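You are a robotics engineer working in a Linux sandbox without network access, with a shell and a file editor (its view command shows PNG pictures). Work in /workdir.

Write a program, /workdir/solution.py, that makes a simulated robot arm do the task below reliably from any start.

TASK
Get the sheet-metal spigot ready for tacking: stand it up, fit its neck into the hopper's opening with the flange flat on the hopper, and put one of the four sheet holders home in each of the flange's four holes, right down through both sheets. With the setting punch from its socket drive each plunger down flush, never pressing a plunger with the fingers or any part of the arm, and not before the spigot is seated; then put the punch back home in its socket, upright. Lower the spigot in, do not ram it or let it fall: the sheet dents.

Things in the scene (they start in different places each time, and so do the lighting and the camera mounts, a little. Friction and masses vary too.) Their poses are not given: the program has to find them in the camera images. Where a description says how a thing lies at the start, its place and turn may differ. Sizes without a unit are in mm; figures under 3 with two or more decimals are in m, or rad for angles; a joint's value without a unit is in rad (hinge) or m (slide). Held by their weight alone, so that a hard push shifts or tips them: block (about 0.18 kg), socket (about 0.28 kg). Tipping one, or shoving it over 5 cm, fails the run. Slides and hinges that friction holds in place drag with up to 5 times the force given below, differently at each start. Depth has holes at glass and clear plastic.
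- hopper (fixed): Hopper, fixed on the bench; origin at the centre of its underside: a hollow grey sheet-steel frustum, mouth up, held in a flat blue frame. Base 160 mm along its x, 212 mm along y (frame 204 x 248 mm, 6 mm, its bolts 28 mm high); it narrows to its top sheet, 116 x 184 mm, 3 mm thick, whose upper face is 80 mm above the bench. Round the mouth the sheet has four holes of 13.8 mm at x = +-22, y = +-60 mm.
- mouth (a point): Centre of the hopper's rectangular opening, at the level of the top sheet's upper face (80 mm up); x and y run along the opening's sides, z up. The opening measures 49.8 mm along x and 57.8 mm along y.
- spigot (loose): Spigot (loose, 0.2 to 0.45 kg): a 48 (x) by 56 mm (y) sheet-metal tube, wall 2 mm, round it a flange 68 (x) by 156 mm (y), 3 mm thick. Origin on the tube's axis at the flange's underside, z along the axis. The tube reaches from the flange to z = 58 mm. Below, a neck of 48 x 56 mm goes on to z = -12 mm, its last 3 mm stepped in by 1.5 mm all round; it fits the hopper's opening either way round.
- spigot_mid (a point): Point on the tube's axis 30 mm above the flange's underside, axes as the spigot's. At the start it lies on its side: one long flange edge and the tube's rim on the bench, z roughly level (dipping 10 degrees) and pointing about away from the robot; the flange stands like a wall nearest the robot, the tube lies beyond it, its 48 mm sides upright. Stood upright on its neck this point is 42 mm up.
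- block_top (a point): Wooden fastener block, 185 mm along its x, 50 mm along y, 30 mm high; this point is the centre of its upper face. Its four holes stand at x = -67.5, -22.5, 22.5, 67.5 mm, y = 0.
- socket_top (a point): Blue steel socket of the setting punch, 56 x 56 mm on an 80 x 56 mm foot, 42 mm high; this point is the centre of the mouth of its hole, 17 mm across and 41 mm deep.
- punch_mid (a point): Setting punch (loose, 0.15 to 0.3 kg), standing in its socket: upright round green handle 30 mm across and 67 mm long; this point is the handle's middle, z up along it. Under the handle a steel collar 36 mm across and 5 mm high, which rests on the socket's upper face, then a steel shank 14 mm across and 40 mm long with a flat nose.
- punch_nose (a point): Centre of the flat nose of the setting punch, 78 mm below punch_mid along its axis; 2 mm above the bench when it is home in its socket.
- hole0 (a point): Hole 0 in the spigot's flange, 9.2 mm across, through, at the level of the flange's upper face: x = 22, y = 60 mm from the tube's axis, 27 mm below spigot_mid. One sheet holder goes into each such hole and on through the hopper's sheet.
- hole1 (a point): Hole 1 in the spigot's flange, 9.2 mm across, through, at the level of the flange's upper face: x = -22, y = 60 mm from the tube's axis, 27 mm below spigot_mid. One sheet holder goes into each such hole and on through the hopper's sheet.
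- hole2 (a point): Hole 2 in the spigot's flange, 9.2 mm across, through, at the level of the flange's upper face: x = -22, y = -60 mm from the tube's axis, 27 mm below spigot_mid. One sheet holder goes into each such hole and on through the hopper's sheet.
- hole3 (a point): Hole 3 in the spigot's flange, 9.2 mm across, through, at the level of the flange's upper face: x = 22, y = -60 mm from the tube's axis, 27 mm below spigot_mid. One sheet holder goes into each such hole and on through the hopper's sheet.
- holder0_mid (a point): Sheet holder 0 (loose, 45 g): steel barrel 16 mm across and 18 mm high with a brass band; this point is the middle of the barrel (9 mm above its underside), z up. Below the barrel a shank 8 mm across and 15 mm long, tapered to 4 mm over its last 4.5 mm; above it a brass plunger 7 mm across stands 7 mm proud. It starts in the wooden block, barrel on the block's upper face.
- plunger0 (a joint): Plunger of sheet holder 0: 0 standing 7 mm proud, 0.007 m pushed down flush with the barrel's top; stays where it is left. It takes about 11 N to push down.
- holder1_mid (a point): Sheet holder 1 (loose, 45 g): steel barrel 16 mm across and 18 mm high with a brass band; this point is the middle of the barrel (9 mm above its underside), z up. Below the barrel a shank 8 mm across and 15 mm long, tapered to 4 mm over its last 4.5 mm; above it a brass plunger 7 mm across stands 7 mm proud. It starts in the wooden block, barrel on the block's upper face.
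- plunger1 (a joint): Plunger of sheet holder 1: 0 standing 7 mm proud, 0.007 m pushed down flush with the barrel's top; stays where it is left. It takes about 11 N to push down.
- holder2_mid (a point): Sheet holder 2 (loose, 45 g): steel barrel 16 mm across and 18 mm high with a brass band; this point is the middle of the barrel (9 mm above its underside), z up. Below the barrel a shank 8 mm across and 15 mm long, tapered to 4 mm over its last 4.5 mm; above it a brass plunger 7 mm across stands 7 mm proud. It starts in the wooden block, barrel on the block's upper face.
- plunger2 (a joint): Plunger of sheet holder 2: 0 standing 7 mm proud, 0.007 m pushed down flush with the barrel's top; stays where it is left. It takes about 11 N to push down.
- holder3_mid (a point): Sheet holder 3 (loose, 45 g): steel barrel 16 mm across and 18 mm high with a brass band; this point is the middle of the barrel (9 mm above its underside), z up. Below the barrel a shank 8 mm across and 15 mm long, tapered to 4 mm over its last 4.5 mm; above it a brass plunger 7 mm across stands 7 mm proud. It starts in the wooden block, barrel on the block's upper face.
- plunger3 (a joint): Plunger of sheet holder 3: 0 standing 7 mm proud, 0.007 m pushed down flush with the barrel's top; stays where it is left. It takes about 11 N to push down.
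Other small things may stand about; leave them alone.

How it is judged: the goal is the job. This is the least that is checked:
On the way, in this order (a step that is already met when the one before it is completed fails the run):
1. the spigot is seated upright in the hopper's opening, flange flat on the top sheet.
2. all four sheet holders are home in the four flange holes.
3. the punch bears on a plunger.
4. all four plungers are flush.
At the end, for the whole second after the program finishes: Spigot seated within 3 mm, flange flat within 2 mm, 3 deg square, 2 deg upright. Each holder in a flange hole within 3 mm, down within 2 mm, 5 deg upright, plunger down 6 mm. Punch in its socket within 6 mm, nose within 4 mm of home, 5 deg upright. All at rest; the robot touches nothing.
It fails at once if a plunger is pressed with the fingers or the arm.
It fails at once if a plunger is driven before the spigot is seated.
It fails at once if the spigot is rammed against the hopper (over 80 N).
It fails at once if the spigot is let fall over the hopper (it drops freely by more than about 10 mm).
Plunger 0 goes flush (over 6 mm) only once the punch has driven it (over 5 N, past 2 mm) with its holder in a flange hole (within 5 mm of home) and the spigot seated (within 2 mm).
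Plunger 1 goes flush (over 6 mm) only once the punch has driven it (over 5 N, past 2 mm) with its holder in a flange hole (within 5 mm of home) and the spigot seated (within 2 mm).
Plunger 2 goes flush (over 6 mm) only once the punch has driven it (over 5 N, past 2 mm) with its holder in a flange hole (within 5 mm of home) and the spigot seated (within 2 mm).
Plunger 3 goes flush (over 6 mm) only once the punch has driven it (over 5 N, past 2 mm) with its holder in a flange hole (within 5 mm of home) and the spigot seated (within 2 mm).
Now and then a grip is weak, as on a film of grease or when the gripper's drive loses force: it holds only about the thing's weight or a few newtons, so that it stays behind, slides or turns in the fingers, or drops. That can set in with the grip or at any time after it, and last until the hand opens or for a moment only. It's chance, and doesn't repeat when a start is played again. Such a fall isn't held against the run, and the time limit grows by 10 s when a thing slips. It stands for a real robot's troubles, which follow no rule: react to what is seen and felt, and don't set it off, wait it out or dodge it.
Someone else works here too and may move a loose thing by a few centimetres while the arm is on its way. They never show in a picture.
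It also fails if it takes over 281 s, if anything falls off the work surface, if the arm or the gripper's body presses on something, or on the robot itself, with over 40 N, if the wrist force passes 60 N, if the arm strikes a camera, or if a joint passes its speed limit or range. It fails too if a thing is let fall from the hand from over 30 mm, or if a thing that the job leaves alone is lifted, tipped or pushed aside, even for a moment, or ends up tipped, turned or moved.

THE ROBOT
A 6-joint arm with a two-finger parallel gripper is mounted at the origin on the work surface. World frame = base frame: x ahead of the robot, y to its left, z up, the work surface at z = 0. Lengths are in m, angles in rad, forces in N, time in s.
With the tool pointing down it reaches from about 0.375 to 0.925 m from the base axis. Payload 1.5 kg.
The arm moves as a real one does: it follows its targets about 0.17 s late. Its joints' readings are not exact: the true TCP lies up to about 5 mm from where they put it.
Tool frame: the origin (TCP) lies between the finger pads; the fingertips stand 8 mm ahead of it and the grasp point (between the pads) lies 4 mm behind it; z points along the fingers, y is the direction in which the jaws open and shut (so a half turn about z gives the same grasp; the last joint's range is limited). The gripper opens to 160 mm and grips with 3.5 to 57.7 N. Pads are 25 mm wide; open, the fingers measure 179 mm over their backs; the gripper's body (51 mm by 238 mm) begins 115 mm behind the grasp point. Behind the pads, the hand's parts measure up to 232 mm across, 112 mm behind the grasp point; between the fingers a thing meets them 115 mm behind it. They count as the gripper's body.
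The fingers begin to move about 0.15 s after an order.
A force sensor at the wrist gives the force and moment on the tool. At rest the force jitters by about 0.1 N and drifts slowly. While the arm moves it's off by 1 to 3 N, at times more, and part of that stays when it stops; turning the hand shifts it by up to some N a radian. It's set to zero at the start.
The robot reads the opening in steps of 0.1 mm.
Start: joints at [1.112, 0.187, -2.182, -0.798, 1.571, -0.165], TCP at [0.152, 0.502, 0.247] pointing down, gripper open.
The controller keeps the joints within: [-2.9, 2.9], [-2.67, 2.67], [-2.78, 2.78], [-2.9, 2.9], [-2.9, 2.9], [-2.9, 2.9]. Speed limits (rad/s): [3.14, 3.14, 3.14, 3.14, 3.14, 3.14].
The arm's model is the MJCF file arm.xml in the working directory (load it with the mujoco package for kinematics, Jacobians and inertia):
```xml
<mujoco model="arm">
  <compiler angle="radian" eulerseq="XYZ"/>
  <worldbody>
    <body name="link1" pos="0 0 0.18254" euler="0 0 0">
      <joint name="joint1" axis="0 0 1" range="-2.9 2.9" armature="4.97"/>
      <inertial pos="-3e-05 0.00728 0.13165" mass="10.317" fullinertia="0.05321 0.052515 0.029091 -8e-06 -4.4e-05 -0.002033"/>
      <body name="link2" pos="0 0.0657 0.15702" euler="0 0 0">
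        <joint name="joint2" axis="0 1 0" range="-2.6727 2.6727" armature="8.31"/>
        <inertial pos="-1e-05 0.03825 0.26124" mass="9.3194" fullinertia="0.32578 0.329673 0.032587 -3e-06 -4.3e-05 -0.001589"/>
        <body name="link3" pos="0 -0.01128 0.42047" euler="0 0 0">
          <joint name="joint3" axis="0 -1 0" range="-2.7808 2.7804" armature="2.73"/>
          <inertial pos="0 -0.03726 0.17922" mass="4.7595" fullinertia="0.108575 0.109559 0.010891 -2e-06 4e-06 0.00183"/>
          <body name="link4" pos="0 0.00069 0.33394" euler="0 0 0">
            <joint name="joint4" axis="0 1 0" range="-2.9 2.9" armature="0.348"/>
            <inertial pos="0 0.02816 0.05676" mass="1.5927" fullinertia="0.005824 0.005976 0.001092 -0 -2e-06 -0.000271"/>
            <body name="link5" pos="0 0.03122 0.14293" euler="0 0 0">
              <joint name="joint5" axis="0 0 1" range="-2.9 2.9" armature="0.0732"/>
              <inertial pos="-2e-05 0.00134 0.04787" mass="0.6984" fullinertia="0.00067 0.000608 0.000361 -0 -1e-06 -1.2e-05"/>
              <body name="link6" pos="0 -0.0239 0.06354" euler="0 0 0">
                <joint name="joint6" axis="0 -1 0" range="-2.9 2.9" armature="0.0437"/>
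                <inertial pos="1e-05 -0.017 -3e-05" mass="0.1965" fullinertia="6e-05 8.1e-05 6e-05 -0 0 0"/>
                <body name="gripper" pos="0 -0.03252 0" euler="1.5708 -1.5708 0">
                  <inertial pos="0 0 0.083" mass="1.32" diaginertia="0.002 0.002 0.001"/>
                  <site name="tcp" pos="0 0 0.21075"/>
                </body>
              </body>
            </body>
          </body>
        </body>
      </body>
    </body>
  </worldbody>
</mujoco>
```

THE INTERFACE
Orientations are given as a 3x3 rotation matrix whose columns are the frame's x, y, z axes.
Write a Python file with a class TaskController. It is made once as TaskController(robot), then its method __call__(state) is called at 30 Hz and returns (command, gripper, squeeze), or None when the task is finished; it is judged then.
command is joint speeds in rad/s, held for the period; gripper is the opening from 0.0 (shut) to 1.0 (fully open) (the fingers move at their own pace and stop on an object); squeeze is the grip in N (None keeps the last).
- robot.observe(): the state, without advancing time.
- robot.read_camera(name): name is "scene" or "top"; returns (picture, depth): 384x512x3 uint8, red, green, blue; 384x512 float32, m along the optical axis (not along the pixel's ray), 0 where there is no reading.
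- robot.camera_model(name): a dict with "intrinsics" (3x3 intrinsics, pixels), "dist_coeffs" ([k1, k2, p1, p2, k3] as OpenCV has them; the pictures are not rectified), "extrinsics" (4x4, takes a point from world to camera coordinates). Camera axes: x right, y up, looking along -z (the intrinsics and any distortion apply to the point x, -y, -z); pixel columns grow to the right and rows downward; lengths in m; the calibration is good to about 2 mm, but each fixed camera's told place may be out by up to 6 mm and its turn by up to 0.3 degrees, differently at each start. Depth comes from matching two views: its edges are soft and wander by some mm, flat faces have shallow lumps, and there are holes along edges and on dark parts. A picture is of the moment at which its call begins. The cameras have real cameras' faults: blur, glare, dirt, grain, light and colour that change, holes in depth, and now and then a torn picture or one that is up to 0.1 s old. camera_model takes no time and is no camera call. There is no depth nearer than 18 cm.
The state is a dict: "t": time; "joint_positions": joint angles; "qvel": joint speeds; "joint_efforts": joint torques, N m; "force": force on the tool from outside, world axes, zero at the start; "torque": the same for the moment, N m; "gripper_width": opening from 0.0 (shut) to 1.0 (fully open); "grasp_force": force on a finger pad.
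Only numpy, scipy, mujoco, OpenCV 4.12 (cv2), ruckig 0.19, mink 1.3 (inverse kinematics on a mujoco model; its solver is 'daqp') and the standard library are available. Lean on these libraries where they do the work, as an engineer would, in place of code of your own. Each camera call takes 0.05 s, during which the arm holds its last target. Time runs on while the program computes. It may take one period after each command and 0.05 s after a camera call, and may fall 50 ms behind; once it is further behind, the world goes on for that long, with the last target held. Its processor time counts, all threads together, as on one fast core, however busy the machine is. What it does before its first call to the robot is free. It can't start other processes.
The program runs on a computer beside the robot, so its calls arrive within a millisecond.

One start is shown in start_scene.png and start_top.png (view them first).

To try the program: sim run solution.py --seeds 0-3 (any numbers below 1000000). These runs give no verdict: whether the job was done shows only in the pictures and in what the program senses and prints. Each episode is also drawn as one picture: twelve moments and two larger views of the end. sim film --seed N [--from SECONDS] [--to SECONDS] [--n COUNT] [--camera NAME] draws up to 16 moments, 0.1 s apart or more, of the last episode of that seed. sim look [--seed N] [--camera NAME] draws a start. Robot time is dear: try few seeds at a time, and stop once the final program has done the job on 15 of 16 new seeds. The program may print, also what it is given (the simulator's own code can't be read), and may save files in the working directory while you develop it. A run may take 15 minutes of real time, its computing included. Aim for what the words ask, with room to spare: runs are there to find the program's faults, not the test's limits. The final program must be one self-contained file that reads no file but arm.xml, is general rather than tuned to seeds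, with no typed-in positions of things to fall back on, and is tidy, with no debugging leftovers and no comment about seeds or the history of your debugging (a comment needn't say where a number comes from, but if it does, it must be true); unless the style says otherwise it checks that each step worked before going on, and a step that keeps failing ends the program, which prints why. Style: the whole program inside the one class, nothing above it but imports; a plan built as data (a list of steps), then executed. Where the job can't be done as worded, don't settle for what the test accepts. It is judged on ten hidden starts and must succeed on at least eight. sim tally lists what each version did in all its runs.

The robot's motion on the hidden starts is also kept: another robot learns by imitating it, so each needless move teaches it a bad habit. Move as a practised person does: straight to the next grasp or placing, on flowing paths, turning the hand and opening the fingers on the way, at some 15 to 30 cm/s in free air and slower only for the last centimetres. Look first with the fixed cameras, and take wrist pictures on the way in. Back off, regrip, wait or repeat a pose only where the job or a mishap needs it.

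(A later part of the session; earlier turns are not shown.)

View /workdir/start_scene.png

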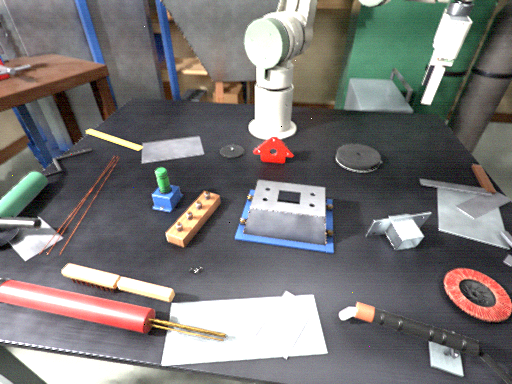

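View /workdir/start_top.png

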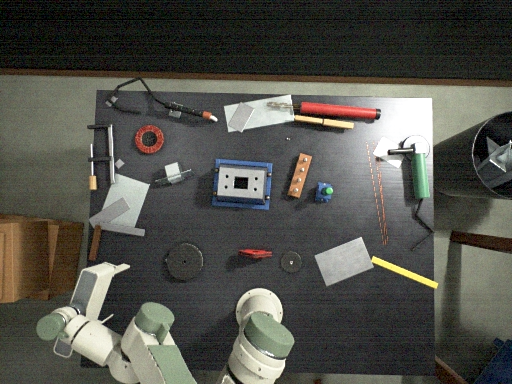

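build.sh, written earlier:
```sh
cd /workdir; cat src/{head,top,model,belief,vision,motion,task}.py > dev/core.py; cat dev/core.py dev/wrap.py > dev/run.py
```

```bash
cd /workdir && wc -l src/*.py dev/*.py && cat dev/build.sh && cat src/head.py src/top.py src/model.py src/belief.py
```

```bash
cd /workdir && cat src/vision.py src/find.py
```

```bash
cd /workdir && cat src/motion.py
```

```bash
cd /workdir && cat src/task.py
```

```bash
cd /workdir && cat dev/wrap.py dev/ds.py dev/notes.py; sim tally; sim --help
```

```text
    77 src/belief.py
   213 src/find.py
    11 src/head.py
   222 src/model.py
   178 src/motion.py
   388 src/task.py
   110 src/top.py
   297 src/vision.py
    13 dev/cap.py
  1496 dev/core.py
    20 dev/dbg.py
    12 dev/dips.py
    23 dev/dry.py
    28 dev/ds.py
    47 dev/exp1.py
    18 dev/kin.py
     4 dev/notes.py
    66 dev/off.py
     7 dev/rd.py
    36 dev/replay.py
  1550 dev/run.py
    15 dev/t.py
    10 dev/tj.py
    12 dev/tr.py
    19 dev/v1.py
    54 dev/wrap.py
  4926 total
cd /workdir; cat src/{head,top,model,belief,vision,motion,find,task}.py > dev/core.py; cat dev/core.py dev/wrap.py > dev/run.py
import collections
import itertools

import cv2
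import mujoco
import numpy as np
from scipy.spatial import cKDTree
from scipy.spatial.transform import Rotation


class TaskController:
    """Seats the spigot in the hopper, pins it with four sheet holders and sets their plungers.

    The plan is a list of steps. Each is a generator that yields once per control period and
    raises Mishap when a check fails; it is then taken up again from what the cameras show.
    """

    ARM_FILE = "arm.xml"
    START = (1.112, 0.187, -2.182, -0.798, 1.571, -0.165)  # the controller's first target; the arm sags from it
    DT = 1 / 30
    LAG = 0.19
    STROKE = 0.16
    TRIES = 6
    BUMP = 16.0  # sudden force that stops a free move
    CAMERAS = ("scene", "top")
    HOLDERS = ("holder0", "holder1", "holder2", "holder3")
    HOLES = np.array([[0.022, 0.06], [-0.022, 0.06], [-0.022, -0.06], [0.022, -0.06]])
    BLOCK_HOLES = (-0.0675, -0.0225, 0.0225, 0.0675)
    WORKSPACE = ((0.05, -0.7, 0.007), (1.0, 0.7, 0.27))
    UP = np.array([0.0, 0.0, 1.0])
    # squeeze: grip force; room: gap beside each open finger; approach: length of the way in;
    # depth and play: of the fit it goes into; stride: step when feeling for that fit.
    HANDLING = {"spigot": dict(squeeze=50.0, room=0.02, approach=0.05, depth=0.012, play=0.0009, stride=0.0013),
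                "holder": dict(squeeze=20.0, room=0.008, approach=0.05, depth=0.015, play=0.0008, stride=0.0035),
                "punch": dict(squeeze=55.0, room=0.012, approach=0.09, depth=0.04, play=0.0015, stride=0.0022)}

    class Mishap(Exception):
        """A check failed."""

    def __init__(self, robot):
        cv2.setNumThreads(1)
        self.robot = robot
        self.build_model()
        self.start_belief()
        self.state = robot.observe()
        self.q = np.array(self.state["joint_positions"])
        self.forces = collections.deque([np.zeros(3)] * 12, maxlen=12)
        self.target = np.array(self.START)
        self.base = np.r_[self.fk(self.target)[:3, 3], self.target]
        self.clock, self.pieces, self.creep = 0.0, [], 0.0
        self.exit = np.zeros(3)  # the straight way out of where the hand is
        self.bump, self.wary = self.BUMP, 0.0  # the force that counts as a bump, and from when
        self.opening, self.squeeze = self.STROKE, 20.0
        self.held, self.held_width = None, 0.0
        self.weakened, self.bad_grip = False, False  # the grip has been felt to sag; it is of no use
        self.doubted = None  # a thing that may not be where it is believed
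        self.background = {}
        self.holes, self.driven, self.flush, self.drag = [], np.zeros(4), set(), 12.0
        self.plan = [("survey the bench", self.survey, ()),
                     ("seat the spigot", self.seat_spigot, ()),
                     *[(f"put a holder in hole {i}", self.fit_holder, (i,)) for i in range(4)],
                     *[(f"drive plunger {i}", self.drive_plunger, (i,)) for i in range(4)],
                     ("put the punch back", self.return_punch, ()),
                     ("withdraw", self.withdraw, ())]
        self.runner = self.execute()

    def __call__(self, state):
        self.state, self.q = state, np.array(state["joint_positions"])
        self.forces.append(np.array(state["force"]))
        trouble = self.reflex()
        try:
            if trouble:
                self.runner.throw(self.Mishap(trouble))
            else:
                next(self.runner)
        except StopIteration:
            return None
        return self.follow(), min(self.opening / self.STROKE, 1.0), self.squeeze

    def execute(self):
        """Run the plan. After a mishap it is gone through from the top; steps that are done cost nothing."""
        failures = collections.Counter()
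        while True:
            try:
                if failures:
                    yield from self.recover()
                for label, step, arguments in self.plan:
                    yield from step(*arguments)
                print(f"Done in {self.state['t']:.1f} s.")
                return
            except self.Mishap as mishap:
                print(f"{self.state['t']:.1f} s, {label}: {mishap}")
                self.brake()
                failures[label] += 1
                if failures[label] == self.TRIES:
                    print(f"Stopping: could not {label} in {self.TRIES} tries.")
                    return

    def reflex(self):
        """Trouble that must interrupt whatever step is running, if any."""
        if self.held and self.width() < self.held_width - 0.004:
            self.doubted, self.held = self.held, None
            self.opening = self.held_width + 0.014
            self.hand_over(self.doubted, "world")
            return f"the {self.doubted} slipped out of the fingers"
        if self.held and self.state["grasp_force"] < 0.7 * self.squeeze:
            self.weakened = True
        if (self.pieces or self.creep) and self.clock > self.wary and np.linalg.norm(self.force() - self.forces[0]) > self.bump:
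            self.hold()
            return "the hand bumped into something"
        return None

    def width(self):
        return self.state["gripper_width"] * self.STROKE

    def force(self, count=2):
        return np.mean(list(self.forces)[-count:], axis=0)

    def handling(self, name):
        return self.HANDLING[name.rstrip("0123")]

    # ------------------------------------------------------------------ geometry

    @staticmethod
    def frame(pos=(0, 0, 0), axes="z", angles=0.0):
        """4x4 pose from a position and turns about the named moving axes."""
        T = np.eye(4)
        T[:3, :3] = Rotation.from_euler(axes.upper(), angles).as_matrix()
        T[:3, 3] = pos
        return T

    @staticmethod
    def exp(twist):
        """4x4 pose of a small twist (shift, turn)."""
        T = np.eye(4)
        T[:3, :3] = cv2.Rodrigues(np.array(twist[3:], float))[0]
        T[:3, 3] = twist[:3]
        return T

    @staticmethod
    def log(T):
        """Twist (shift, turn) of a 4x4 pose."""
        return np.r_[T[:3, 3], Rotation.from_matrix(T[:3, :3]).as_rotvec()]

    @staticmethod
    def adjoint(T):
        """Takes a twist in the frame T to the frame that T is given in."""
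        A = np.zeros((6, 6))
        A[:3, :3] = A[3:, 3:] = T[:3, :3]
        A[:3, 3:] = np.cross(T[:3, 3], T[:3, :3].T).T
        return A

    @staticmethod
    def outline(x, y=None, corner=0.0, at=(0, 0)):
        """Anticlockwise polygon: a circle x across, or an x by y rectangle."""
        if y is None:
            a = np.arange(12) * np.pi / 6
            return 0.506 * x * np.c_[np.cos(a), np.sin(a)] + at
        signs = np.array([[1, 1], [-1, 1], [-1, -1], [1, -1]])
        centres = signs * [x / 2 - corner, y / 2 - corner] + at
        if not corner:
            return centres
        a = np.radians(np.arange(4)[:, None] * 90 + [0, 30, 60, 90])
        return (centres[:, None] + corner * np.stack([np.cos(a), np.sin(a)], -1)).reshape(-1, 2)

    def shapes(self):
        """Each body as upright convex solids and holes, in mm.

        A solid has an outline at its lower z and, if it tapers, another ("to") at its upper z.
        "rims" names the ends whose edges show, "wall" is the thickness of a hollow one.
        """
        o = self.outline
        holder = [dict(of=o(16), z=(-9, 9)), dict(of=o(8), z=(-24, -9), rims=""),
                  dict(of=o(7), z=(9, 16), rims="")]
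        finger = [dict(of=o(25, 9), z=(-116, 8))]
        return {
            "gripper": [dict(of=o(52, 237.5, 13), z=(-210.5, -129)),
                        dict(of=o(44, 200), z=(-129, -116), rims="", plain=True)],
            "left": finger, "right": finger,
            "hopper": [dict(of=o(160, 212), to=o(116, 184), z=(0, 80), rims="t"),
                       dict(of=o(204, 248), z=(0, 6), flat=True),
                       dict(of=o(49.8, 57.8), z=(77, 80), hole=True),
                       *[dict(of=o(13.8, at=h * 1e3), z=(77, 80), hole=True) for h in self.HOLES]],
            "spigot": [dict(of=o(68, 156), z=(0, 3)), dict(of=o(48, 56), z=(3, 58), wall=2, bore=True),
                       dict(of=o(48, 56), z=(-12, 0), wall=2, rims="")],
            "block": [dict(of=o(185, 50), z=(-30, 0))],
            "socket": [dict(of=o(56, 56), z=(-37, 0), rims="t"), dict(of=o(80, 56), z=(-42, -37), flat=True),
                       dict(of=o(17), z=(-41, 0), hole=True)],
            "punch": [dict(of=o(30), z=(-33.5, 32.5), rims="t"), dict(of=o(36), z=(-38.5, -33.5), rims=""),
                      dict(of=o(14), z=(-78.5, -38.5), rims="b")],
            **{name: holder for name in self.HOLDERS},
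        }

    def solid_features(self, low, high, part):
        """Edges (ends, both faces' normals and widths, rounded or not) and surface points of a solid."""
        edges, points = [], []
        up, wide = np.array([0, 0, 1.0]), 0.02
        hole, rims = part.get("hole"), part.get("rims", "tb")
        low2, high2 = np.roll(low, -1, 0), np.roll(high, -1, 0)
        normals = np.cross(low2 - low, (high + high2 - low - low2))
        normals /= np.linalg.norm(normals, axis=1, keepdims=True)
        for i, n in enumerate(normals):
            rise = (high[i] + high2[i] - low[i] - low2[i]) / 2
            inward = -n * [1, 1, 0] * part.get("wall", wide * 1e3) / 1e3
            if hole:
                edges.append((high[i], high2[i], up, -n, -inward, -rise, -1))
                continue
            if "t" in rims:
                edges.append((high[i], high2[i], up, n, inward, -rise, 0))
            if "b" in rims:
                edges.append((low[i], low2[i], -up, n, inward, rise, 0))
            if not part.get("plain"):
                rounded = len(low) > 4
                widths = (wide * n, wide * n) if rounded else (low2[i] - low[i], low[i - 1] - low[i])
                edges.append((low[i], high[i], n, normals[i - 1], *widths, int(rounded)))
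            points.append((low[i], low2[i], high[i], high2[i]))
            if part.get("bore"):
                points.append(np.array([low2[i], low[i], high2[i], high[i]]) + inward)
        if not hole and "wall" not in part:
            k = len(low) // 4
            points += [low[[0, 3 * k, k, 2 * k]], high[[0, k, 3 * k, 2 * k]]]
        return edges, points

    def build_model(self):
        """The arm with a rough skin, plus every thing, as one MuJoCo model for rays and clearances."""
        spec = mujoco.MjSpec.from_file(self.ARM_FILE)
        capsule, cylinder = mujoco.mjtGeom.mjGEOM_CAPSULE, mujoco.mjtGeom.mjGEOM_CYLINDER
        skin = [("link1", cylinder, 0.078, (0, 0, -0.18, 0, 0, 0.1)),
                ("link1", cylinder, 0.078, (0, -0.095, 0.157, 0, 0.145, 0.157)),
                ("link2", capsule, 0.062, (0, 0.045, 0, 0, 0.045, 0.42)),
                ("link2", cylinder, 0.068, (0, -0.085, 0.42, 0, 0.12, 0.42)),
                ("link3", capsule, 0.05, (0, -0.04, 0.04, 0, -0.04, 0.33)),
                ("link4", cylinder, 0.047, (0, -0.11, 0, 0, 0.055, 0)),
                ("link4", capsule, 0.04, (0, 0.031, 0.03, 0, 0.031, 0.2)),
                ("gripper", cylinder, 0.033, (0, 0, -0.11, 0, 0, -0.001))]
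        for link, kind, radius, ends in skin:
            spec.body(link).add_geom(type=kind, size=[radius, 0, 0], fromto=ends)
        spec.worldbody.add_geom(name="bench", type=mujoco.mjtGeom.mjGEOM_PLANE, size=[2, 2, 1])
        spec.add_hfield(name="clutter", size=[1, 1, 0.3, 0.01], nrow=101, ncol=101, userdata=np.zeros(101 * 101))
        spec.worldbody.add_geom(name="clutter", type=mujoco.mjtGeom.mjGEOM_HFIELD, hfieldname="clutter",
                                pos=[0, 0, -0.05], group=1)
        rng = np.random.default_rng(0)
        self.edges, self.surface, self.normals, self.halo = {}, {}, {}, {}
        for name, parts in self.shapes().items():
            body = spec.worldbody.add_body(name="_" + name)
            body.add_freejoint(name=name)
            edges, quads = [], []
            for k, part in enumerate(parts):
                low, high = (np.c_[ring, np.full(len(ring), z)] / 1e3
                             for ring, z in zip((part["of"], part.get("to", part["of"])), part["z"]))
                found = self.solid_features(low, high, part)
                edges += found[0]
                quads += [] if part.get("flat") else found[1]
                if not part.get("hole"):
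                    spec.add_mesh(name=f"{name}{k}", uservert=np.r_[low, high].ravel())
                    body.add_geom(type=mujoco.mjtGeom.mjGEOM_MESH, meshname=f"{name}{k}")
            pieces = []
            for a, b, *faces in edges:
                cuts = np.linspace(a, b, int(np.linalg.norm(b - a) / 0.02) + 2)
                pieces += [(p, q, *faces) for p, q in zip(cuts, cuts[1:])]
            self.edges[name] = [np.array(column) for column in zip(*pieces)]
            quads = np.array(quads)
            normals = np.cross(quads[:, 3] - quads[:, 0], quads[:, 2] - quads[:, 1])
            area = np.linalg.norm(normals, axis=1)
            picks = rng.permutation(np.searchsorted(np.cumsum(area) / area.sum(), (np.arange(600) + 0.5) / 600))
            u, v = rng.random((2, len(picks)))
            points = np.einsum("kn,nkj->nj", [(1 - u) * (1 - v), u * (1 - v), (1 - u) * v, u * v], quads[picks])
            normals = (normals / area[:, None])[picks]
            solid = np.ones(len(points), bool)
            for part in parts:
                if part.get("bore") or part.get("hole"):
                    inner = part["of"] - part["of"].mean(0)
                    solid &= (np.abs(points[:, :2] * 1e3 - part["of"].mean(0)) > inner.max(0) - 2.5).any(1)
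            points, normals = points[solid], normals[solid]
            halo = points + 0.016 * normals
            self.surface[name], self.normals[name] = points[:240], normals[:240]
            self.halo[name] = halo[cKDTree(points).query(halo)[0] > 0.014][:120]
        for geom in spec.geoms:
            geom.margin = 0.02
        self.model = spec.compile()
        self.data = mujoco.MjData(self.model)
        self.owner = np.array([self.model.body(b).name.lstrip("_") if self.model.body(b).name != "gripper"
                               else "link6" for b in self.model.geom_bodyid])
        self.owner[self.model.geom("clutter").id] = "clutter"
        self.arm = mujoco.MjModel.from_xml_path(self.ARM_FILE)
        self.arm_data = mujoco.MjData(self.arm)

    def fk(self, q):
        self.arm_data.qpos[:] = q
        mujoco.mj_kinematics(self.arm, self.arm_data)
        T = np.eye(4)
        T[:3, :3], T[:3, 3] = self.arm_data.site_xmat[0].reshape(3, 3), self.arm_data.site_xpos[0]
        return T

    def jacobian(self):
        """Jacobian of the TCP at the joint angles last given to fk."""
        J = np.zeros((6, 6))
        mujoco.mj_comPos(self.arm, self.arm_data)
        mujoco.mj_jacSite(self.arm, self.arm_data, J[:3], J[3:], 0)
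        return J

    def ik(self, goal, q):
        """Joint angles near q that put the TCP at goal, or None."""
        q = np.array(q)
        for _ in range(40):
            T = self.fk(q)
            error = np.r_[goal[:3, 3] - T[:3, 3], cv2.Rodrigues(goal[:3, :3] @ T[:3, :3].T)[0].ravel()]
            if np.abs(error).max() < 2e-5:
                return q
            J = self.jacobian()
            step = np.linalg.solve(J.T @ J + 1e-5 * np.eye(6), J.T @ error)
            q += step * min(1.0, 0.5 / np.abs(step).max())
        return None

    def stage(self, q, width, poses):
        """Put the arm, its fingers and the things in the MuJoCo model."""
        hand = self.fk(q)
        self.data.qpos[:6] = q
        poses = {**poses, "gripper": hand, "left": self.finger(hand, width, 1), "right": self.finger(hand, width, -1)}
        for name in self.edges:
            qpos = self.data.joint(name).qpos
            if name in poses:
                qpos[:3] = poses[name][:3, 3]
                mujoco.mju_mat2Quat(qpos[3:], poses[name][:3, :3].ravel())
            else:
                qpos[:3] = -3, self.model.joint(name).id, 1
        mujoco.mj_kinematics(self.model, self.data)
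        return poses

    @staticmethod
    def finger(hand, width, side):
        T = hand.copy()
        T[:3, 3] += hand[:3, 1] * side * (width / 2 + 0.0045)
        return T

    def cast(self, origin, rays):
        """Length (in units of each ray), geom and normal of the first hit in the staged model."""
        n = len(rays)
        geom, reach, normal = np.zeros(n, np.int32), np.zeros(n), np.zeros(3 * n)
        mujoco.mj_multiRay(self.model, self.data, origin, np.ascontiguousarray(rays, float).ravel(),
                           np.array([1, 0, 0, 0, 0, 0], np.uint8), True, -1, geom, reach, normal, n, 5.0)
        return reach, geom, normal.reshape(n, 3)

    # ------------------------------------------------------------------ belief
    # One Kalman filter holds the errors of the camera mounts and of the joint readings and the
    # pose of every thing. A thing's pose is kept relative to whatever carries it.

    def start_belief(self):
        names = ["joints", "lenses", *self.CAMERAS, "hopper", "spigot", "block", "socket", "punch", *self.HOLDERS]
        self.slot = {name: slice(6 * i, 6 * i + 6) for i, name in enumerate(names)}
        self.cov = np.zeros((6 * len(names),) * 2)
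        self.parent, self.local, self.intrinsics = {}, {}, {}
        self.joint_error, self.lenses = np.zeros(6), np.zeros(6)
        self.loosen("joints", [0.003] * 6)
        self.loosen("lenses", [0.002, 0.002, 0.003, 0.003, 0, 0])  # per camera: focal length, depth scale, age
        for name in self.CAMERAS:
            told = self.robot.camera_model(name)
            self.intrinsics[name] = np.array(told["intrinsics"])
            self.put(name, "world", np.linalg.inv(told["extrinsics"]), [0.004] * 3 + [0.003] * 3)

    def loosen(self, name, sigma):
        self.cov[self.slot[name], self.slot[name]] += np.diag(np.square(sigma))

    def put(self, name, parent, local, sigma, axes=None):
        """Believe afresh that a thing is at `local` on `parent`; sigma is in its own axes, or in `axes`."""
        self.parent[name], self.local[name] = parent, local
        s = self.slot[name]
        turn = np.kron(np.eye(2), np.eye(3) if axes is None else self.pose(name)[:3, :3].T @ axes)
        self.cov[s, :] = self.cov[:, s] = 0
        self.cov[s, s] = turn @ np.diag(np.square(sigma)) @ turn.T

    def pose(self, name, q=None):
        if name == "world":
            return np.eye(4)
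        if name == "gripper":
            return self.fk((self.q if q is None else q) + self.joint_error)
        return self.pose(self.parent[name], q) @ self.local[name]

    def poses(self, q=None):
        return {name: self.pose(name, q) for name in self.local if name not in self.CAMERAS}

    def sensitivity(self, name, q=None):
        """How a body's pose, as a twist about the world's origin, follows the filter's state."""
        G = np.zeros((6, len(self.cov)))
        if name == "gripper":
            shift = self.frame(self.pose("gripper", q)[:3, 3])
            G[:, self.slot["joints"]] = self.adjoint(shift) @ self.jacobian()
        elif name != "world":
            G = self.sensitivity(self.parent[name], q)
            G[:, self.slot[name]] = self.adjoint(self.pose(name, q))
        return G

    def hand_over(self, name, parent):
        """From now on `parent` carries the thing, which stays where it is."""
        T = self.pose(name)
        F = np.eye(len(self.cov))
        F[self.slot[name]] += self.adjoint(np.linalg.inv(T)) @ (
            self.sensitivity(self.parent[name]) - self.sensitivity(parent))
        self.cov = F @ self.cov @ F.T
        self.parent[name], self.local[name] = parent, np.linalg.inv(self.pose(parent)) @ T

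    def solve(self, H, residual, sigma):
        """Kalman step and covariance after measuring H @ state = residual."""
        Hw = H / sigma[:, None]
        cov = np.linalg.solve(np.eye(len(self.cov)) + self.cov @ (Hw.T @ Hw), self.cov)
        return cov @ (Hw.T @ (residual / sigma)), (cov + cov.T) / 2

    def correct(self, step):
        self.joint_error += step[self.slot["joints"]]
        self.lenses += step[self.slot["lenses"]]
        for name in self.local:
            self.local[name] = self.local[name] @ self.exp(step[self.slot[name]])

    def felt(self, name, other, local, sigma):
        """Touch shows that a thing is at `local` on `other`; sigma is in the axes of that pose."""
        T = self.pose(other) @ local
        H = self.adjoint(np.linalg.inv(T)) @ (self.sensitivity(name) - self.sensitivity(other))
        step, self.cov = self.solve(H, -self.log(np.linalg.inv(T) @ self.pose(name)), np.array(sigma, float))
        self.correct(step)
```

```text
    # ------------------------------------------------------------------ vision

    def camera(self, name):
        """Pose, focal length, principal point and depth scale as now believed."""
        i, K = self.CAMERAS.index(name), self.intrinsics[name]
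        return self.local[name], K[0, 0] * (1 + self.lenses[i]), K[:2, 2], 1 + self.lenses[2 + i]

    def project(self, name, points):
        """Pixels and depths of world points."""
        T, focal, centre, _ = self.camera(name)
        c = (points - T[:3, 3]) @ T[:3, :3]
        depth = -c[..., 2]
        return centre + focal * c[..., :2] * [1, -1] / depth[..., None], depth

    def rays(self, name, pixels):
        """World rays of unit depth through the pixels."""
        T, focal, centre, _ = self.camera(name)
        xy = (pixels - centre) * [1, -1] / focal
        return np.concatenate([xy, -np.ones_like(xy[..., :1])], -1) @ T[:3, :3].T

    def snap(self, name, count=1):
        """A view: picture and depth (the median of several), with the arm's state at that moment."""
        state = self.robot.observe()
        pictures, depths = zip(*(self.robot.read_camera(name) for _ in range(count)))
        picture, depth = pictures[0], depths[0]
        if count == 3:
            picture, depth = (np.maximum(np.minimum(a, b), np.minimum(np.maximum(a, b), c))
                              for a, b, c in (pictures, depths))
        depth = cv2.medianBlur(depth, 3)
        return dict(camera=name, picture=cv2.GaussianBlur(picture.astype(np.float32), (3, 3), 0.6),
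                    depth=depth, nearest=cv2.erode(depth, np.ones((3, 3))), q=np.array(state["joint_positions"]),
                    qvel=np.array(state["qvel"]), width=state["gripper_width"] * self.STROKE)

    def rows(self, view, names, points, gradients):
        """Rows of the measurement matrix for readings that change by `gradients` as `points` move."""
        wrench = np.c_[gradients, np.cross(points, gradients)]
        H = -wrench @ self.sensitivity(view["camera"])
        for name in set(names):
            H[names == name] += wrench[names == name] @ self.sensitivity(name, view["q"])
        H[:, self.slot["lenses"].start + 4 + self.CAMERAS.index(view["camera"])] = (
            -H[:, self.slot["joints"]] @ view["qvel"])
        return H

    def depth_rows(self, view, names, poses):
        """Depth readings on the flat faces of the named bodies ("world" is the bench)."""
        cam = view["camera"]
        T, focal, _, scale = self.camera(cam)
        pixels = [self.project(cam, self.surface[n] @ poses[n][:3, :3].T + poses[n][:3, 3])[0]
                  for n in names if n != "world"]
        if "world" in names:
            x, y = np.meshgrid(np.arange(0.25, 0.9, 0.03), np.arange(-0.55, 0.55, 0.03))
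            pixels.append(self.project(cam, np.c_[x.ravel(), y.ravel(), 0 * x.ravel()])[0])
        pixels = np.unique(np.round(np.vstack(pixels) / 6).astype(int) * 6, axis=0)
        pixels = pixels[((pixels > 3) & (pixels < np.array(view["depth"].shape[::-1]) - 4)).all(1)]
        rays = self.rays(cam, pixels[:, None] + [[0, 0], [3, 3], [3, -3], [-3, 3], [-3, -3]])
        reach, geom, normal = self.cast(T[:3, 3], rays.reshape(-1, 3))
        reach, geom, normal = reach[::5], geom.reshape(-1, 5), normal.reshape(-1, 5, 3)
        owner, ray = self.owner[geom[:, 0]], rays[:, 0]
        seen = view["depth"][pixels[:, 1], pixels[:, 0]] * scale
        facing = np.einsum("nj,nj->n", normal[:, 0], ray)
        ok = ((geom == geom[:, :1]).all(1) & (np.ptp(normal, axis=1).max(1) < 0.01) & np.isin(owner, names)
              & (np.abs(facing) > 0.35) & (np.abs((seen - reach) * facing) < 0.015)
              & ~((owner == "gripper") & (normal[:, 0] @ poses["gripper"][:3, 2] < -0.9)))
        seen, reach, ray, facing = seen[ok], reach[ok], ray[ok], facing[ok]
        H = self.rows(view, owner[ok], T[:3, 3] + ray * reach[:, None], normal[ok, 0] / facing[:, None])
        H[:, self.slot["lenses"].start + 2 + self.CAMERAS.index(cam)] = -seen
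        return H, seen - reach, 0.001 + 0.002 * seen ** 2

    def edge_rows(self, view, names, poses):
        """The visible edge pieces of the named bodies, with the picture's contrast across each."""
        cam = view["camera"]
        T, focal, centre, _ = self.camera(cam)
        columns = []
        for name in names:
            R, p = poses[name][:3, :3], poses[name][:3, 3]
            a, b, *vectors, kind = self.edges[name]
            columns.append((a @ R.T + p, b @ R.T + p, *(v @ R.T for v in vectors), kind, np.full(len(a), name)))
        a, b, n1, n2, w1, w2, kind, owner = (np.concatenate(c) for c in zip(*columns))
        mid = (a + b) / 2
        front1, front2 = (np.einsum("nj,nj->n", n, T[:3, 3] - mid) > 0 for n in (n1, n2))
        ok = np.select([kind > 0, kind < 0], [front1 != front2, front1], front1 | front2)
        pixel, depth = self.project(cam, mid)
        ok &= ((pixel > 8) & (pixel < np.array(view["depth"].shape[::-1]) - 9)).all(1)
        for end in (0.85 * a + 0.15 * b, 0.15 * a + 0.85 * b):
            reach = self.cast(T[:3, 3], end[ok] - T[:3, 3])[0]
            ok[ok] = (reach < 0) | ((1 - reach) * depth[ok] < 0.002)
        a, b, w1, w2, front1, front2, owner, mid, pixel, depth = (
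            x[ok] for x in (a, b, w1, w2, front1, front2, owner, mid, pixel, depth))
        along = self.project(cam, b)[0] - self.project(cam, a)[0]
        length = np.linalg.norm(along, axis=1) + 1e-6
        across = along[:, ::-1] * [1, -1] / length[:, None]
        # The two edges of a narrow face blur into one, somewhere between them.
        blur = np.zeros(len(mid))
        for width, front in ((w1, front1), (w2, front2)):
            gap = np.einsum("nj,nj->n", self.project(cam, mid + width)[0] - pixel, across)
            gap *= front & (np.abs(gap) < 2.2)
            pixel = pixel + across * gap[:, None] / 2
            blur += np.abs(gap)
        grid = (pixel[:, None, None] + along[:, None, None] * np.linspace(-0.38, 0.38, 5)[:, None, None]
                + across[:, None, None] * (np.arange(-13.5, 14) / 2)[:, None]).astype(np.float32)
        profile = cv2.remap(view["picture"], grid.reshape(-1, 28, 2), None, cv2.INTER_CUBIC) if len(mid) else grid
        profile = profile.reshape(-1, 5, 28, 3).mean(1)
        contrast = np.linalg.norm(np.diff(profile, axis=1), axis=2)
        # Burnt-out white spreads over its neighbour: +1 where it lies before the edge, -1 where after.
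        white = np.pad(np.clip((profile.mean(2) - 215) / 30, 0, 1), ((0, 0), (3, 3)), "edge")
        glare = white[:, :27] - white[:, 7:]
        outward = np.einsum("nj,nj->n", pixel - centre, across)
        gradient = np.c_[focal * across * [1, -1], outward] / depth[:, None] @ T[:3, :3].T
        H = self.rows(view, owner, mid, gradient)
        H[:, self.slot["lenses"].start + self.CAMERAS.index(cam)] = outward
        sigma = np.sqrt(0.2 ** 2 + 0.5 / length + (0.6 * blur) ** 2)
        return dict(H=H, contrast=contrast, glare=glare, sigma=sigma, owner=owner, across=across, pixel=pixel, along=along)

    def best_shift(self, edges):
        """Offset across each edge piece if each body's outline slides over the picture as a whole."""
        offset, scores = np.zeros(len(edges["owner"])), {}
        shifts = np.array(list(itertools.product(np.arange(-5, 5.1, 0.5), repeat=2)))
        spread = np.sqrt(np.einsum("ni,ij,nj->n", edges["H"], self.cov, edges["H"], optimize=True))
        strength = edges["contrast"] / (edges["contrast"] + 8)
        for name in set(edges["owner"]):
            mine = np.flatnonzero(edges["owner"] == name)
            moved = shifts @ edges["across"][mine].T
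            column = np.clip(np.round(moved * 2).astype(int) + 13, 0, 26)
            score = np.average(strength[mine, column], axis=1, weights=edges["sigma"][mine] ** -2)
            score -= 0.01 * np.square(shifts).sum(1) / (np.quantile(spread[mine], 0.8) + 0.2) ** 2
            offset[mine], scores[name] = moved[score.argmax()], score.max()
        return offset, scores

    @staticmethod
    def nearest_edge(contrast, glare, offset):
        """Place (pixels), contrast and glare of the best edge near each offset."""
        left, centre, right = contrast[:, :-2], contrast[:, 1:-1], contrast[:, 2:]
        place = np.arange(-12, 13) / 2 + 0.25 * (right - left) / np.maximum(2 * centre - left - right, 1e-3)
        place -= 0.45 * glare[:, 1:-1]
        score = centre * ((centre >= left) & (centre >= right)) * np.exp(-0.5 * (place - offset[:, None]) ** 2)
        best = np.arange(len(score)), score.argmax(1)
        return np.where(score[best] > 0, place[best], offset), score[best], glare[:, 1:-1][best]

    def fit(self, views, names, only=None):
        """Fit the named bodies' edges and faces to the views; with `only`, just move those things."""
        edges, depths = [], []
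        ages = slice(self.slot["lenses"].start + 4, self.slot["lenses"].stop)
        self.cov[ages, :] = self.cov[:, ages] = 0
        self.cov[ages, ages] = np.eye(2) * 0.025 ** 2
        for view in views:
            poses = self.stage(view["q"] + self.joint_error, view["width"], self.poses(view["q"]))
            depths.append(self.depth_rows(view, names, poses))
            if names != ["world"]:
                edges.append(self.edge_rows(view, [n for n in names if n != "world"], poses))
                edges[-1]["offset"] = self.best_shift(edges[-1])[0]
            yield
        H, residual, sigma = (np.concatenate(c) for c in zip(*depths))
        error, count = np.zeros(len(H)), len(H)
        if edges:
            He, contrast, glare, noise, offset = (np.concatenate([e[k] for e in edges])
                                                  for k in ("H", "contrast", "glare", "sigma", "offset"))
            H, sigma, error = np.r_[H, He], np.r_[sigma, noise], np.zeros(count + len(He))
            residual = np.r_[residual, offset]
        trust = np.ones(len(H))
        for _ in range(7):
            if edges:
                residual[count:], strength, burnt = self.nearest_edge(contrast, glare, offset)
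                trust[count:] = strength ** 2 / (strength ** 2 + 4 ** 2) / (1 + burnt ** 2) + 1e-9
            step, cov = self.solve(H, residual, 1.5 * sigma * np.sqrt((1 + (error / sigma) ** 2) / trust))
            error = residual - H @ step
            offset = H[count:] @ step
        self.debug = dict(edges=edges, error=error, count=count, sigma=sigma, trust=trust, residual=residual, H=H)
        if only:
            for name in only:
                self.local[name] = self.local[name] @ self.exp(step[self.slot[name]])
        else:
            self.cov = cov
            self.correct(step)

    def foreground(self, views, ignore):
        """Mark in each view the pixels that neither the bench nor a known body explains; gives their points."""
        found = []
        for view in views:
            cam, depth = view["camera"], view["depth"]
            T, _, _, scale = self.camera(cam)
            v, u = np.mgrid[:depth.shape[0]:2, :depth.shape[1]:2]
            rays = self.rays(cam, np.stack([u, v], -1))
            seen = depth[::2, ::2] * scale
            points = T[:3, 3] + rays * seen[..., None]
            low, high = self.WORKSPACE
            mask = (seen > 0) & (points > low).all(-1) & (points < high).all(-1)
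            if cam in self.background:
                mask &= depth[::2, ::2] < self.background[cam] - 0.006
            poses = {n: P for n, P in self.poses(view["q"]).items() if n not in ignore}
            self.stage(view["q"] + self.joint_error, view["width"], poses)
            reach, geom, _ = self.cast(T[:3, 3], rays[mask])
            mask[mask] = (geom < 0) | (seen[mask] < reach - 0.009)
            view["free"] = cv2.resize(mask.astype(np.uint8), depth.shape[::-1], interpolation=cv2.INTER_NEAREST)
            view["points"] = points
            found.append(points[mask])
        return np.vstack(found)

    def match(self, views, name, poses, count=240):
        """Score of each pose: surface that is seen counts for it; surface seen through, or matter around it, against."""
        points = np.r_[self.surface[name][:count], self.halo[name][:count // 2]].astype(np.float32)
        normals = self.normals[name][:count].astype(np.float32)
        total = 0
        for view in views:
            T, focal, centre, scale = self.camera(view["camera"])
            M = (np.linalg.inv(T) @ poses)[:, :3].astype(np.float32)
            c = M[:, :, :3] @ points.T + M[:, :, 3:]
            depth = -c[:, 2]
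            u, v = (np.float32(centre[i]) + np.float32(s * focal) * c[:, i] / depth for i, s in ((0, 1), (1, -1)))
            seen = cv2.remap(view["depth"], u, v, cv2.INTER_NEAREST) * np.float32(scale)
            gap = (seen - depth) / np.float32(0.006)
            hit = cv2.remap(view["free"], u, v, cv2.INTER_NEAREST) / (1 + gap ** 2)
            facing = np.einsum("kji,kj->ki", M[:, :, :3], M[:, :, 3]) @ normals.T < 0
            beyond = (cv2.remap(view["nearest"], u, v, cv2.INTER_NEAREST) * np.float32(scale) - depth)[:, :count]
            through = np.clip(beyond / 0.012 - 0.4, 0, 0.6)
            total = total + (hit[:, :count] * facing - through).mean(1) - 0.7 * hit[:, count:].mean(1)
        return total / len(views)

    def search(self, views, name, rests, points, level=0.0):
        """Best pose and score of a thing that rests on a level face, in one of the poses `rests`, at the points."""
        rng, best = np.random.default_rng(0), []
        for rest in rests:
            top = (self.surface[name] @ rest[2, :3] + rest[2, 3]).max() + level
            near = points[(points[:, 2] < top + 0.012) & (points[:, 2] > level + 0.55 * (top - level)), :2]
            cell = np.clip(np.ptp(self.surface[name], axis=0).max() / 10, 0.004, 0.02)
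            spots = np.unique(np.round(near / cell), axis=0) * cell
            if not len(spots):
                continue
            middle = self.surface[name].mean(0) @ rest[:2, :3].T + rest[:2, 3]
            base = self.frame(np.r_[-middle, level]) @ rest

            def scored(tries, count):
                poses = np.tile(np.eye(4), (len(tries), 1, 1))
                poses[:, :3, :3] = Rotation.from_euler("z", tries[:, 2:]).as_matrix()
                poses[:, :2, 3] = tries[:, :2]
                score = self.match(views, name, poses @ base, count)
                order = np.argsort(-score)
                return tries[order], score[order[0]], poses[order[0]] @ base

            tries = np.c_[np.repeat(spots, 18, 0), np.tile(np.radians(np.arange(0, 360, 20)), len(spots))]
            tries = scored(tries[rng.permutation(len(tries))[:9000]], 60)[0][:120]
            yield
            for size, keep in ((0.5, 40), (0.3, 20), (0.2, 10), (0.1, 1)):
                jitter = rng.normal(size=(8 * len(tries), 3)) * size * [cell, cell, 0.35]
                tries, score, pose = scored(np.r_[tries, np.repeat(tries, 8, 0) + jitter], 240)
                tries = tries[:keep]
            best.append((score, pose))
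            yield
        return max(best, key=lambda b: b[0], default=(-1.0, None))

    def presence(self, views, name, pose):
        """How far the depth shows a thing at `pose` (1) rather than nothing there (0), and on how many pixels."""
        shown, expected, count = 0.0, 1e-9, 0
        for view in views:
            cam, poses = view["camera"], self.poses(view["q"])
            T, _, _, scale = self.camera(cam)
            pixels = np.unique(self.project(cam, self.surface[name] @ pose[:3, :3].T + pose[:3, 3])[0].round(), axis=0)
            pixels = pixels[((pixels >= 0) & (pixels < view["depth"].shape[::-1])).all(1)].astype(int)
            if not len(pixels):
                continue
            depths = []
            for staged in ({**poses, name: pose}, {n: P for n, P in poses.items() if n != name}):
                self.stage(view["q"] + self.joint_error, view["width"], staged)
                depths.append(self.cast(T[:3, 3], self.rays(cam, pixels))[0])
            there, gone = depths
            seen = view["depth"][pixels[:, 1], pixels[:, 0]] * scale
            ok = (gone - there > 0.008) & (seen > there - 0.02)
            weight = np.minimum(gone - there, 0.03)[ok]
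            shown += weight @ np.clip((gone - seen)[ok] / (gone - there)[ok], -0.3, 1.2)
            expected, count = expected + weight.sum(), count + ok.sum()
        return shown / expected, count

    def wander(self, views, name, pose, pivot, spread):
        """A better pose near `pose`, moving in the frame `pivot` by about `spread`, and its gain in score."""
        rng, tries = np.random.default_rng(0), np.zeros((1, 6))
        start = self.match(views, name, pose[None])[0]
        for size, count in ((1.0, 400), (0.35, 200), (0.15, 150), (0.07, 100)):
            tries = np.r_[tries, rng.choice(tries, count) + rng.normal(size=(count, 6)) * size * np.array(spread)]
            moves = np.tile(np.eye(4), (len(tries), 1, 1))
            moves[:, :3, :3], moves[:, :3, 3] = Rotation.from_rotvec(tries[:, 3:]).as_matrix(), tries[:, :3]
            poses = pivot @ moves @ np.linalg.inv(pivot) @ pose
            score = self.match(views, name, poses)
            tries = tries[np.argsort(-score)[:count // 25]]
            if size == 1.0:
                yield
        return score.max() - start, poses[score.argmax()]

    def sharpest(self, views, name, poses):
        """Of several poses of a thing, the one whose outline the pictures show best."""
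        totals = np.zeros(len(poses))
        for view in views:
            known = self.poses(view["q"])
            for i, pose in enumerate(poses):
                staged = self.stage(view["q"] + self.joint_error, view["width"], {**known, name: pose})
                totals[i] += self.best_shift(self.edge_rows(view, [name], staged))[1].get(name, 0)
            yield
        return poses[totals.argmax()]

    # ------------------------------------------------------------------ finding things

    def rests(self, name):
        """Poses in which a thing can stand or lie on a level face at z = 0; the likeliest is first."""
        f = self.frame
        if name == "spigot":
            side, end = np.arctan2(10, 55), np.arctan2(50, 55)
            return [f((0, 0, 0.034 * np.cos(side) + 0.003 * np.sin(side)), "y", np.pi / 2 + side),
                    f((0, 0, 0.012)), f((0, 0, 0.058), "y", np.pi),
                    f((0, 0, 0.078 * np.cos(end) + 0.003 * np.sin(end)), "x", np.pi / 2 + end)]
        if name == "punch":
            return [f((0, 0, 0.0165), "y", np.pi / 2 + 0.045), f((0, 0, 0.0276), "y", np.pi / 2 - 0.268)]
        if name in self.HOLDERS:
            return [f((0, 0, 0.008), "y", np.pi / 2)]
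        return [f((0, 0, {"hopper": 0.0, "block": 0.03, "socket": 0.042}[name]))]

    def seats(self, name, support):
        """The places on `support` that a thing fits into and that no other thing has taken."""
        places = {"hopper": [(0, 0, 0.08)], "socket": [(0, 0, 0.0385)], "spigot": [(*h, 0.012) for h in self.HOLES],
                  "block": [(x, 0, 0.009) for x in self.BLOCK_HOLES]}[support]
        return [self.frame(p) for p in places if self.occupant(support, p) in (None, name)]

    def occupant(self, support, place):
        return next((n for n in self.load(support)[1:] if np.linalg.norm(self.local[n][:3, 3] - place) < 0.005), None)

    def load(self, name):
        """A thing and those that it carries."""
        return [name] + [n for n, parent in self.parent.items() if parent == name]

    def seat(self, name, support, local):
        play = 0.5 * self.handling(name)["play"]
        self.put(name, support, local, [play, play, 0, 0, 0, 0.012 * (name == "spigot")])

    def settle(self, views, name, pose):
        """Believe that a thing rests about at `pose`, and refine that on the views."""
        self.put(name, "world", pose, [0.004, 0.004, 0, 0, 0, 0.08], np.eye(3))
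        yield from self.fit(views, [name], only=[name])

    def find(self, views, name, rests, near=None):
        """Find a thing on the bench, anywhere in reach or close to `near`."""
        points = self.foreground(views, self.load(name))
        centre, radius = ((0, 0), 0.9) if near is None else (near[:2, 3], 0.12)
        points = points[np.linalg.norm(points[:, :2] - centre, axis=1) < radius]
        yield
        score, pose = yield from self.search(views, name, rests, points)
        self.note("find", name, score)
        if score < 0.03:
            raise self.Mishap(f"cannot see the {name}")
        if near is not None and pose[:3, 1] @ near[:3, 1] < 0:
            pose = pose @ self.frame(angles=np.pi)
        yield from self.settle(views, name, pose)

    def find_socket(self, views, place):
        """Find the socket's turn, and refine its place."""
        turns = [self.frame((*place[:2], 0.042), "z", a) for a in np.radians(np.arange(0, 180, 10))]
        self.put("socket", "world", turns[0], [0.003, 0.003, 0, 0, 0, 0])
        yield from self.settle(views, "socket", (yield from self.sharpest(views, "socket", turns)))

    def map_clutter(self, views):
        """Note everything on the bench that is no part of the job: as a height map, and in each view."""
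        points = self.foreground(views, [])
        things = np.vstack([self.surface[n] @ T[:3, :3].T + T[:3, 3] for n, T in self.poses().items() if n != "hopper"])
        things = cKDTree(things[:, :2])
        for view in views:
            mask = view["free"][::2, ::2] > 0
            mask[mask] = things.query(view["points"][mask][:, :2])[0] > 0.025
            depth = np.where(mask, view["depth"][::2, ::2], np.float32(9))
            self.background[view["camera"]] = cv2.erode(depth, np.ones((3, 3)))
        hopper = np.abs((points - self.pose("hopper")[:3, 3]) @ self.pose("hopper")[:3, :2])
        points = points[(things.query(points[:, :2])[0] > 0.025) & (hopper > [0.12, 0.14]).any(1) & (points[:, 2] < 0.17)]
        cells = tuple(np.round(points[:, 1::-1] / 0.02 + 50).astype(int).T)
        heights, counts = np.zeros((2, 101, 101))
        np.maximum.at(heights, cells, points[:, 2] + 0.05)
        np.add.at(counts, cells, 1)
        self.model.hfield_data[:] = (heights * (counts > 2) / 0.3).ravel()

    def moved(self, views, name):
        """Whether a resting thing fits the views clearly better somewhere near than where it is believed."""
        self.foreground(views, self.load(name))
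        shifts = np.array([(x, y, 0) for x, y in itertools.product(np.arange(-6, 7) * 0.008, repeat=2)])
        poses = np.tile(self.pose(name), (len(shifts), 1, 1))
        poses[:, :3, 3] += shifts
        score = self.match(views, name, poses)
        here, away = score[len(shifts) // 2], score[np.linalg.norm(shifts, axis=1) > 0.01].max()
        self.note("moved", name, here, away)
        return away > here + 0.005

    def find_moved(self, views, name):
        """Find again a thing that has been shifted over the bench."""
        before = self.pose(name)
        if name == "socket" and self.parent["punch"] == "socket":
            yield from self.find(views, "punch", [self.frame((0, 0, 0.0805))], before)
            yield from self.find_socket(views, self.pose("punch")[:3, 3])
            self.seat("punch", "socket", self.seats("punch", "socket")[0])
        else:
            yield from self.find(views, name, [self.frame(-before[:3, 3] * [1, 1, 0]) @ before], before)
            if name == "socket":
                yield from self.find_socket(views, self.pose(name)[:3, 3])
        yield from self.fit(views, [name])

    def check_grip(self, views):
        """Whether the held thing is seen where it should be in the fingers; if not, believe what is seen."""
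        name, q = self.held, views[0]["q"]
        self.foreground(views, [name])
        pose, hand = self.pose(name, q), self.pose("gripper", q)
        spread = [0.008, 0, 0.012, 0, 0.45, 0] if name == "spigot" else [0.003, 0, 0.025, 0, 0.15, 0]
        gain, seen = yield from self.wander(views, name, pose, hand, spread)
        change = self.log(np.linalg.inv(hand) @ seen @ np.linalg.inv(pose) @ hand)
        self.note("inhand", name, gain, change * 1e3)
        sagged, self.weakened = self.weakened, False
        if gain < (0.02 if sagged else 0.035) or np.linalg.norm(change * [1, 1, 1, 0.05, 0.05, 0.05]) < 0.0065:
            self.blur_grip(0.002 if sagged else 0.0007)
            return True
        self.put(name, "gripper", np.linalg.inv(hand) @ seen, [0.003, 0, 0.003, 0, 0.06, 0], hand[:3, :3])
        yield from self.fit(views, [name], only=[name])
        return False

    def blur_grip(self, sigma):
        """The held thing may have slid and turned a little between the pads."""
        A, s = self.adjoint(np.linalg.inv(self.local[self.held])), self.slot[self.held]
        self.cov[s, s] += A @ np.diag(np.square([sigma, 0, sigma, 0, 15 * sigma, 0])) @ A.T

    def find_in_seat(self, views, name):
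        """Whether a thing is seen sitting in one of its seats; if so, believe it."""
        supports = {"spigot": ["hopper"], "punch": ["socket"]}.get(name, ["block", "spigot"])
        options = [(support, seat) for support in supports for seat in self.seats(name, support)]
        poses = [self.pose(support) @ seat for support, seat in options]
        shown = [share * (count >= 15) for share, count in (self.presence(views, name, pose) for pose in poses)]
        best = np.argmax(shown)
        self.note("in_seat", name, np.array(shown))
        if shown[best] < (0.4 if name in self.HOLDERS else 0.65):
            return False
        if name not in self.HOLDERS:
            self.foreground(views, self.load(name))
            gain, seen = yield from self.wander(views, name, poses[best], poses[best], [0.004] * 3 + [0.1] * 3)
            change = self.log(np.linalg.inv(poses[best]) @ seen)
            self.note("in_seat gain", gain, change * 1e3)
            if gain > 0.03 and np.linalg.norm(change * [1, 1, 1, 0.05, 0.05, 0]) > 0.006:
                return False
        self.seat(name, *options[best])
        return True

    def find_fallen(self, views, name):
        """Find a thing that may lie anyhow, on the bench or on top of something."""
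        points = self.foreground(views, [name])
        points = points[np.hypot(points[:, 0], points[:, 1]) < 0.95]
        faces = [(0.0, points)]
        for support, level, half in (("hopper", 0.08, (0.07, 0.1)), ("block", 0.03, (0.095, 0.03))):
            local = np.abs((points - self.pose(support)[:3, 3]) @ self.pose(support)[:3, :2])
            on_flange = 0.002 * (support == "hopper" and name != "spigot")
            faces.append((level + on_flange, points[(local < half).all(1)]))
        found = []
        for level, spots in faces:
            found.append((yield from self.search(views, name, self.rests(name), spots, level)))
        score, pose = max(found, key=lambda f: f[0])
        self.note("fallen", name, [f[0] for f in found], pose)
        if pose is not None and name not in self.HOLDERS:
            gain, leaning = yield from self.wander(views, name, pose, pose, [0.008] * 3 + [0.3] * 3)
            self.note("leaning", gain, leaning)
            if gain > 0.04 and score + gain > 0.06:
                self.put(name, "world", leaning, [0.003] * 3 + [0.06] * 3)
                yield from self.fit(views, [name], only=[name])
                return
        if score < 0.02:
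            raise self.Mishap(f"cannot see the {name}")
        if name != "spigot":
            pose = self.right_way_round(views, name, pose)
        yield from self.settle(views, name, pose)
        yield from self.fit(views, [name])

    def right_way_round(self, views, name, pose):
        return pose

    def recover(self):
        """After a mishap: back off, and look again at whatever is in doubt."""
        if not self.holes:
            return
        name = self.doubted
        if not self.held:
            self.opening = max(self.opening, self.width() + 0.012)
        yield from self.arrive(-self.LAG)
        self.exit = self.UP * 0.04 * (self.pose("gripper")[2, 3] < 0.17)
        if self.held:
            self.glide(self.shift(self.exit))
            self.exit = np.zeros(3)
            yield from self.arrive(-self.LAG)
            if self.held not in self.HOLDERS:
                yield from self.check_grip([self.snap(camera) for camera in self.CAMERAS])
        elif name:
            yield from self.look_for(name)

    def look_for(self, name):
        """Find a thing again: in its seat from just above, or else anywhere with the arm out of the way."""
        for aside in (False, True):
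            if aside:
                q = np.array(self.START)
                q[0], q[5] = np.copysign(q[0], self.q[0]), self.q[5]
                yield from self.hop(q, self.opening)
            else:
                self.glide(self.shift(self.exit * 2))
                self.exit = np.zeros(3)
            yield from self.arrive(-self.LAG)
            views = [self.snap(camera, 3) for camera in self.CAMERAS]
            for support in ("block", "socket"):
                if self.moved(views, support):
                    yield from self.find_moved(views, support)
                yield
            if (yield from self.find_in_seat(views, name)):
                break
        else:
            yield from self.find_fallen(views, name)
        self.doubted = None
```

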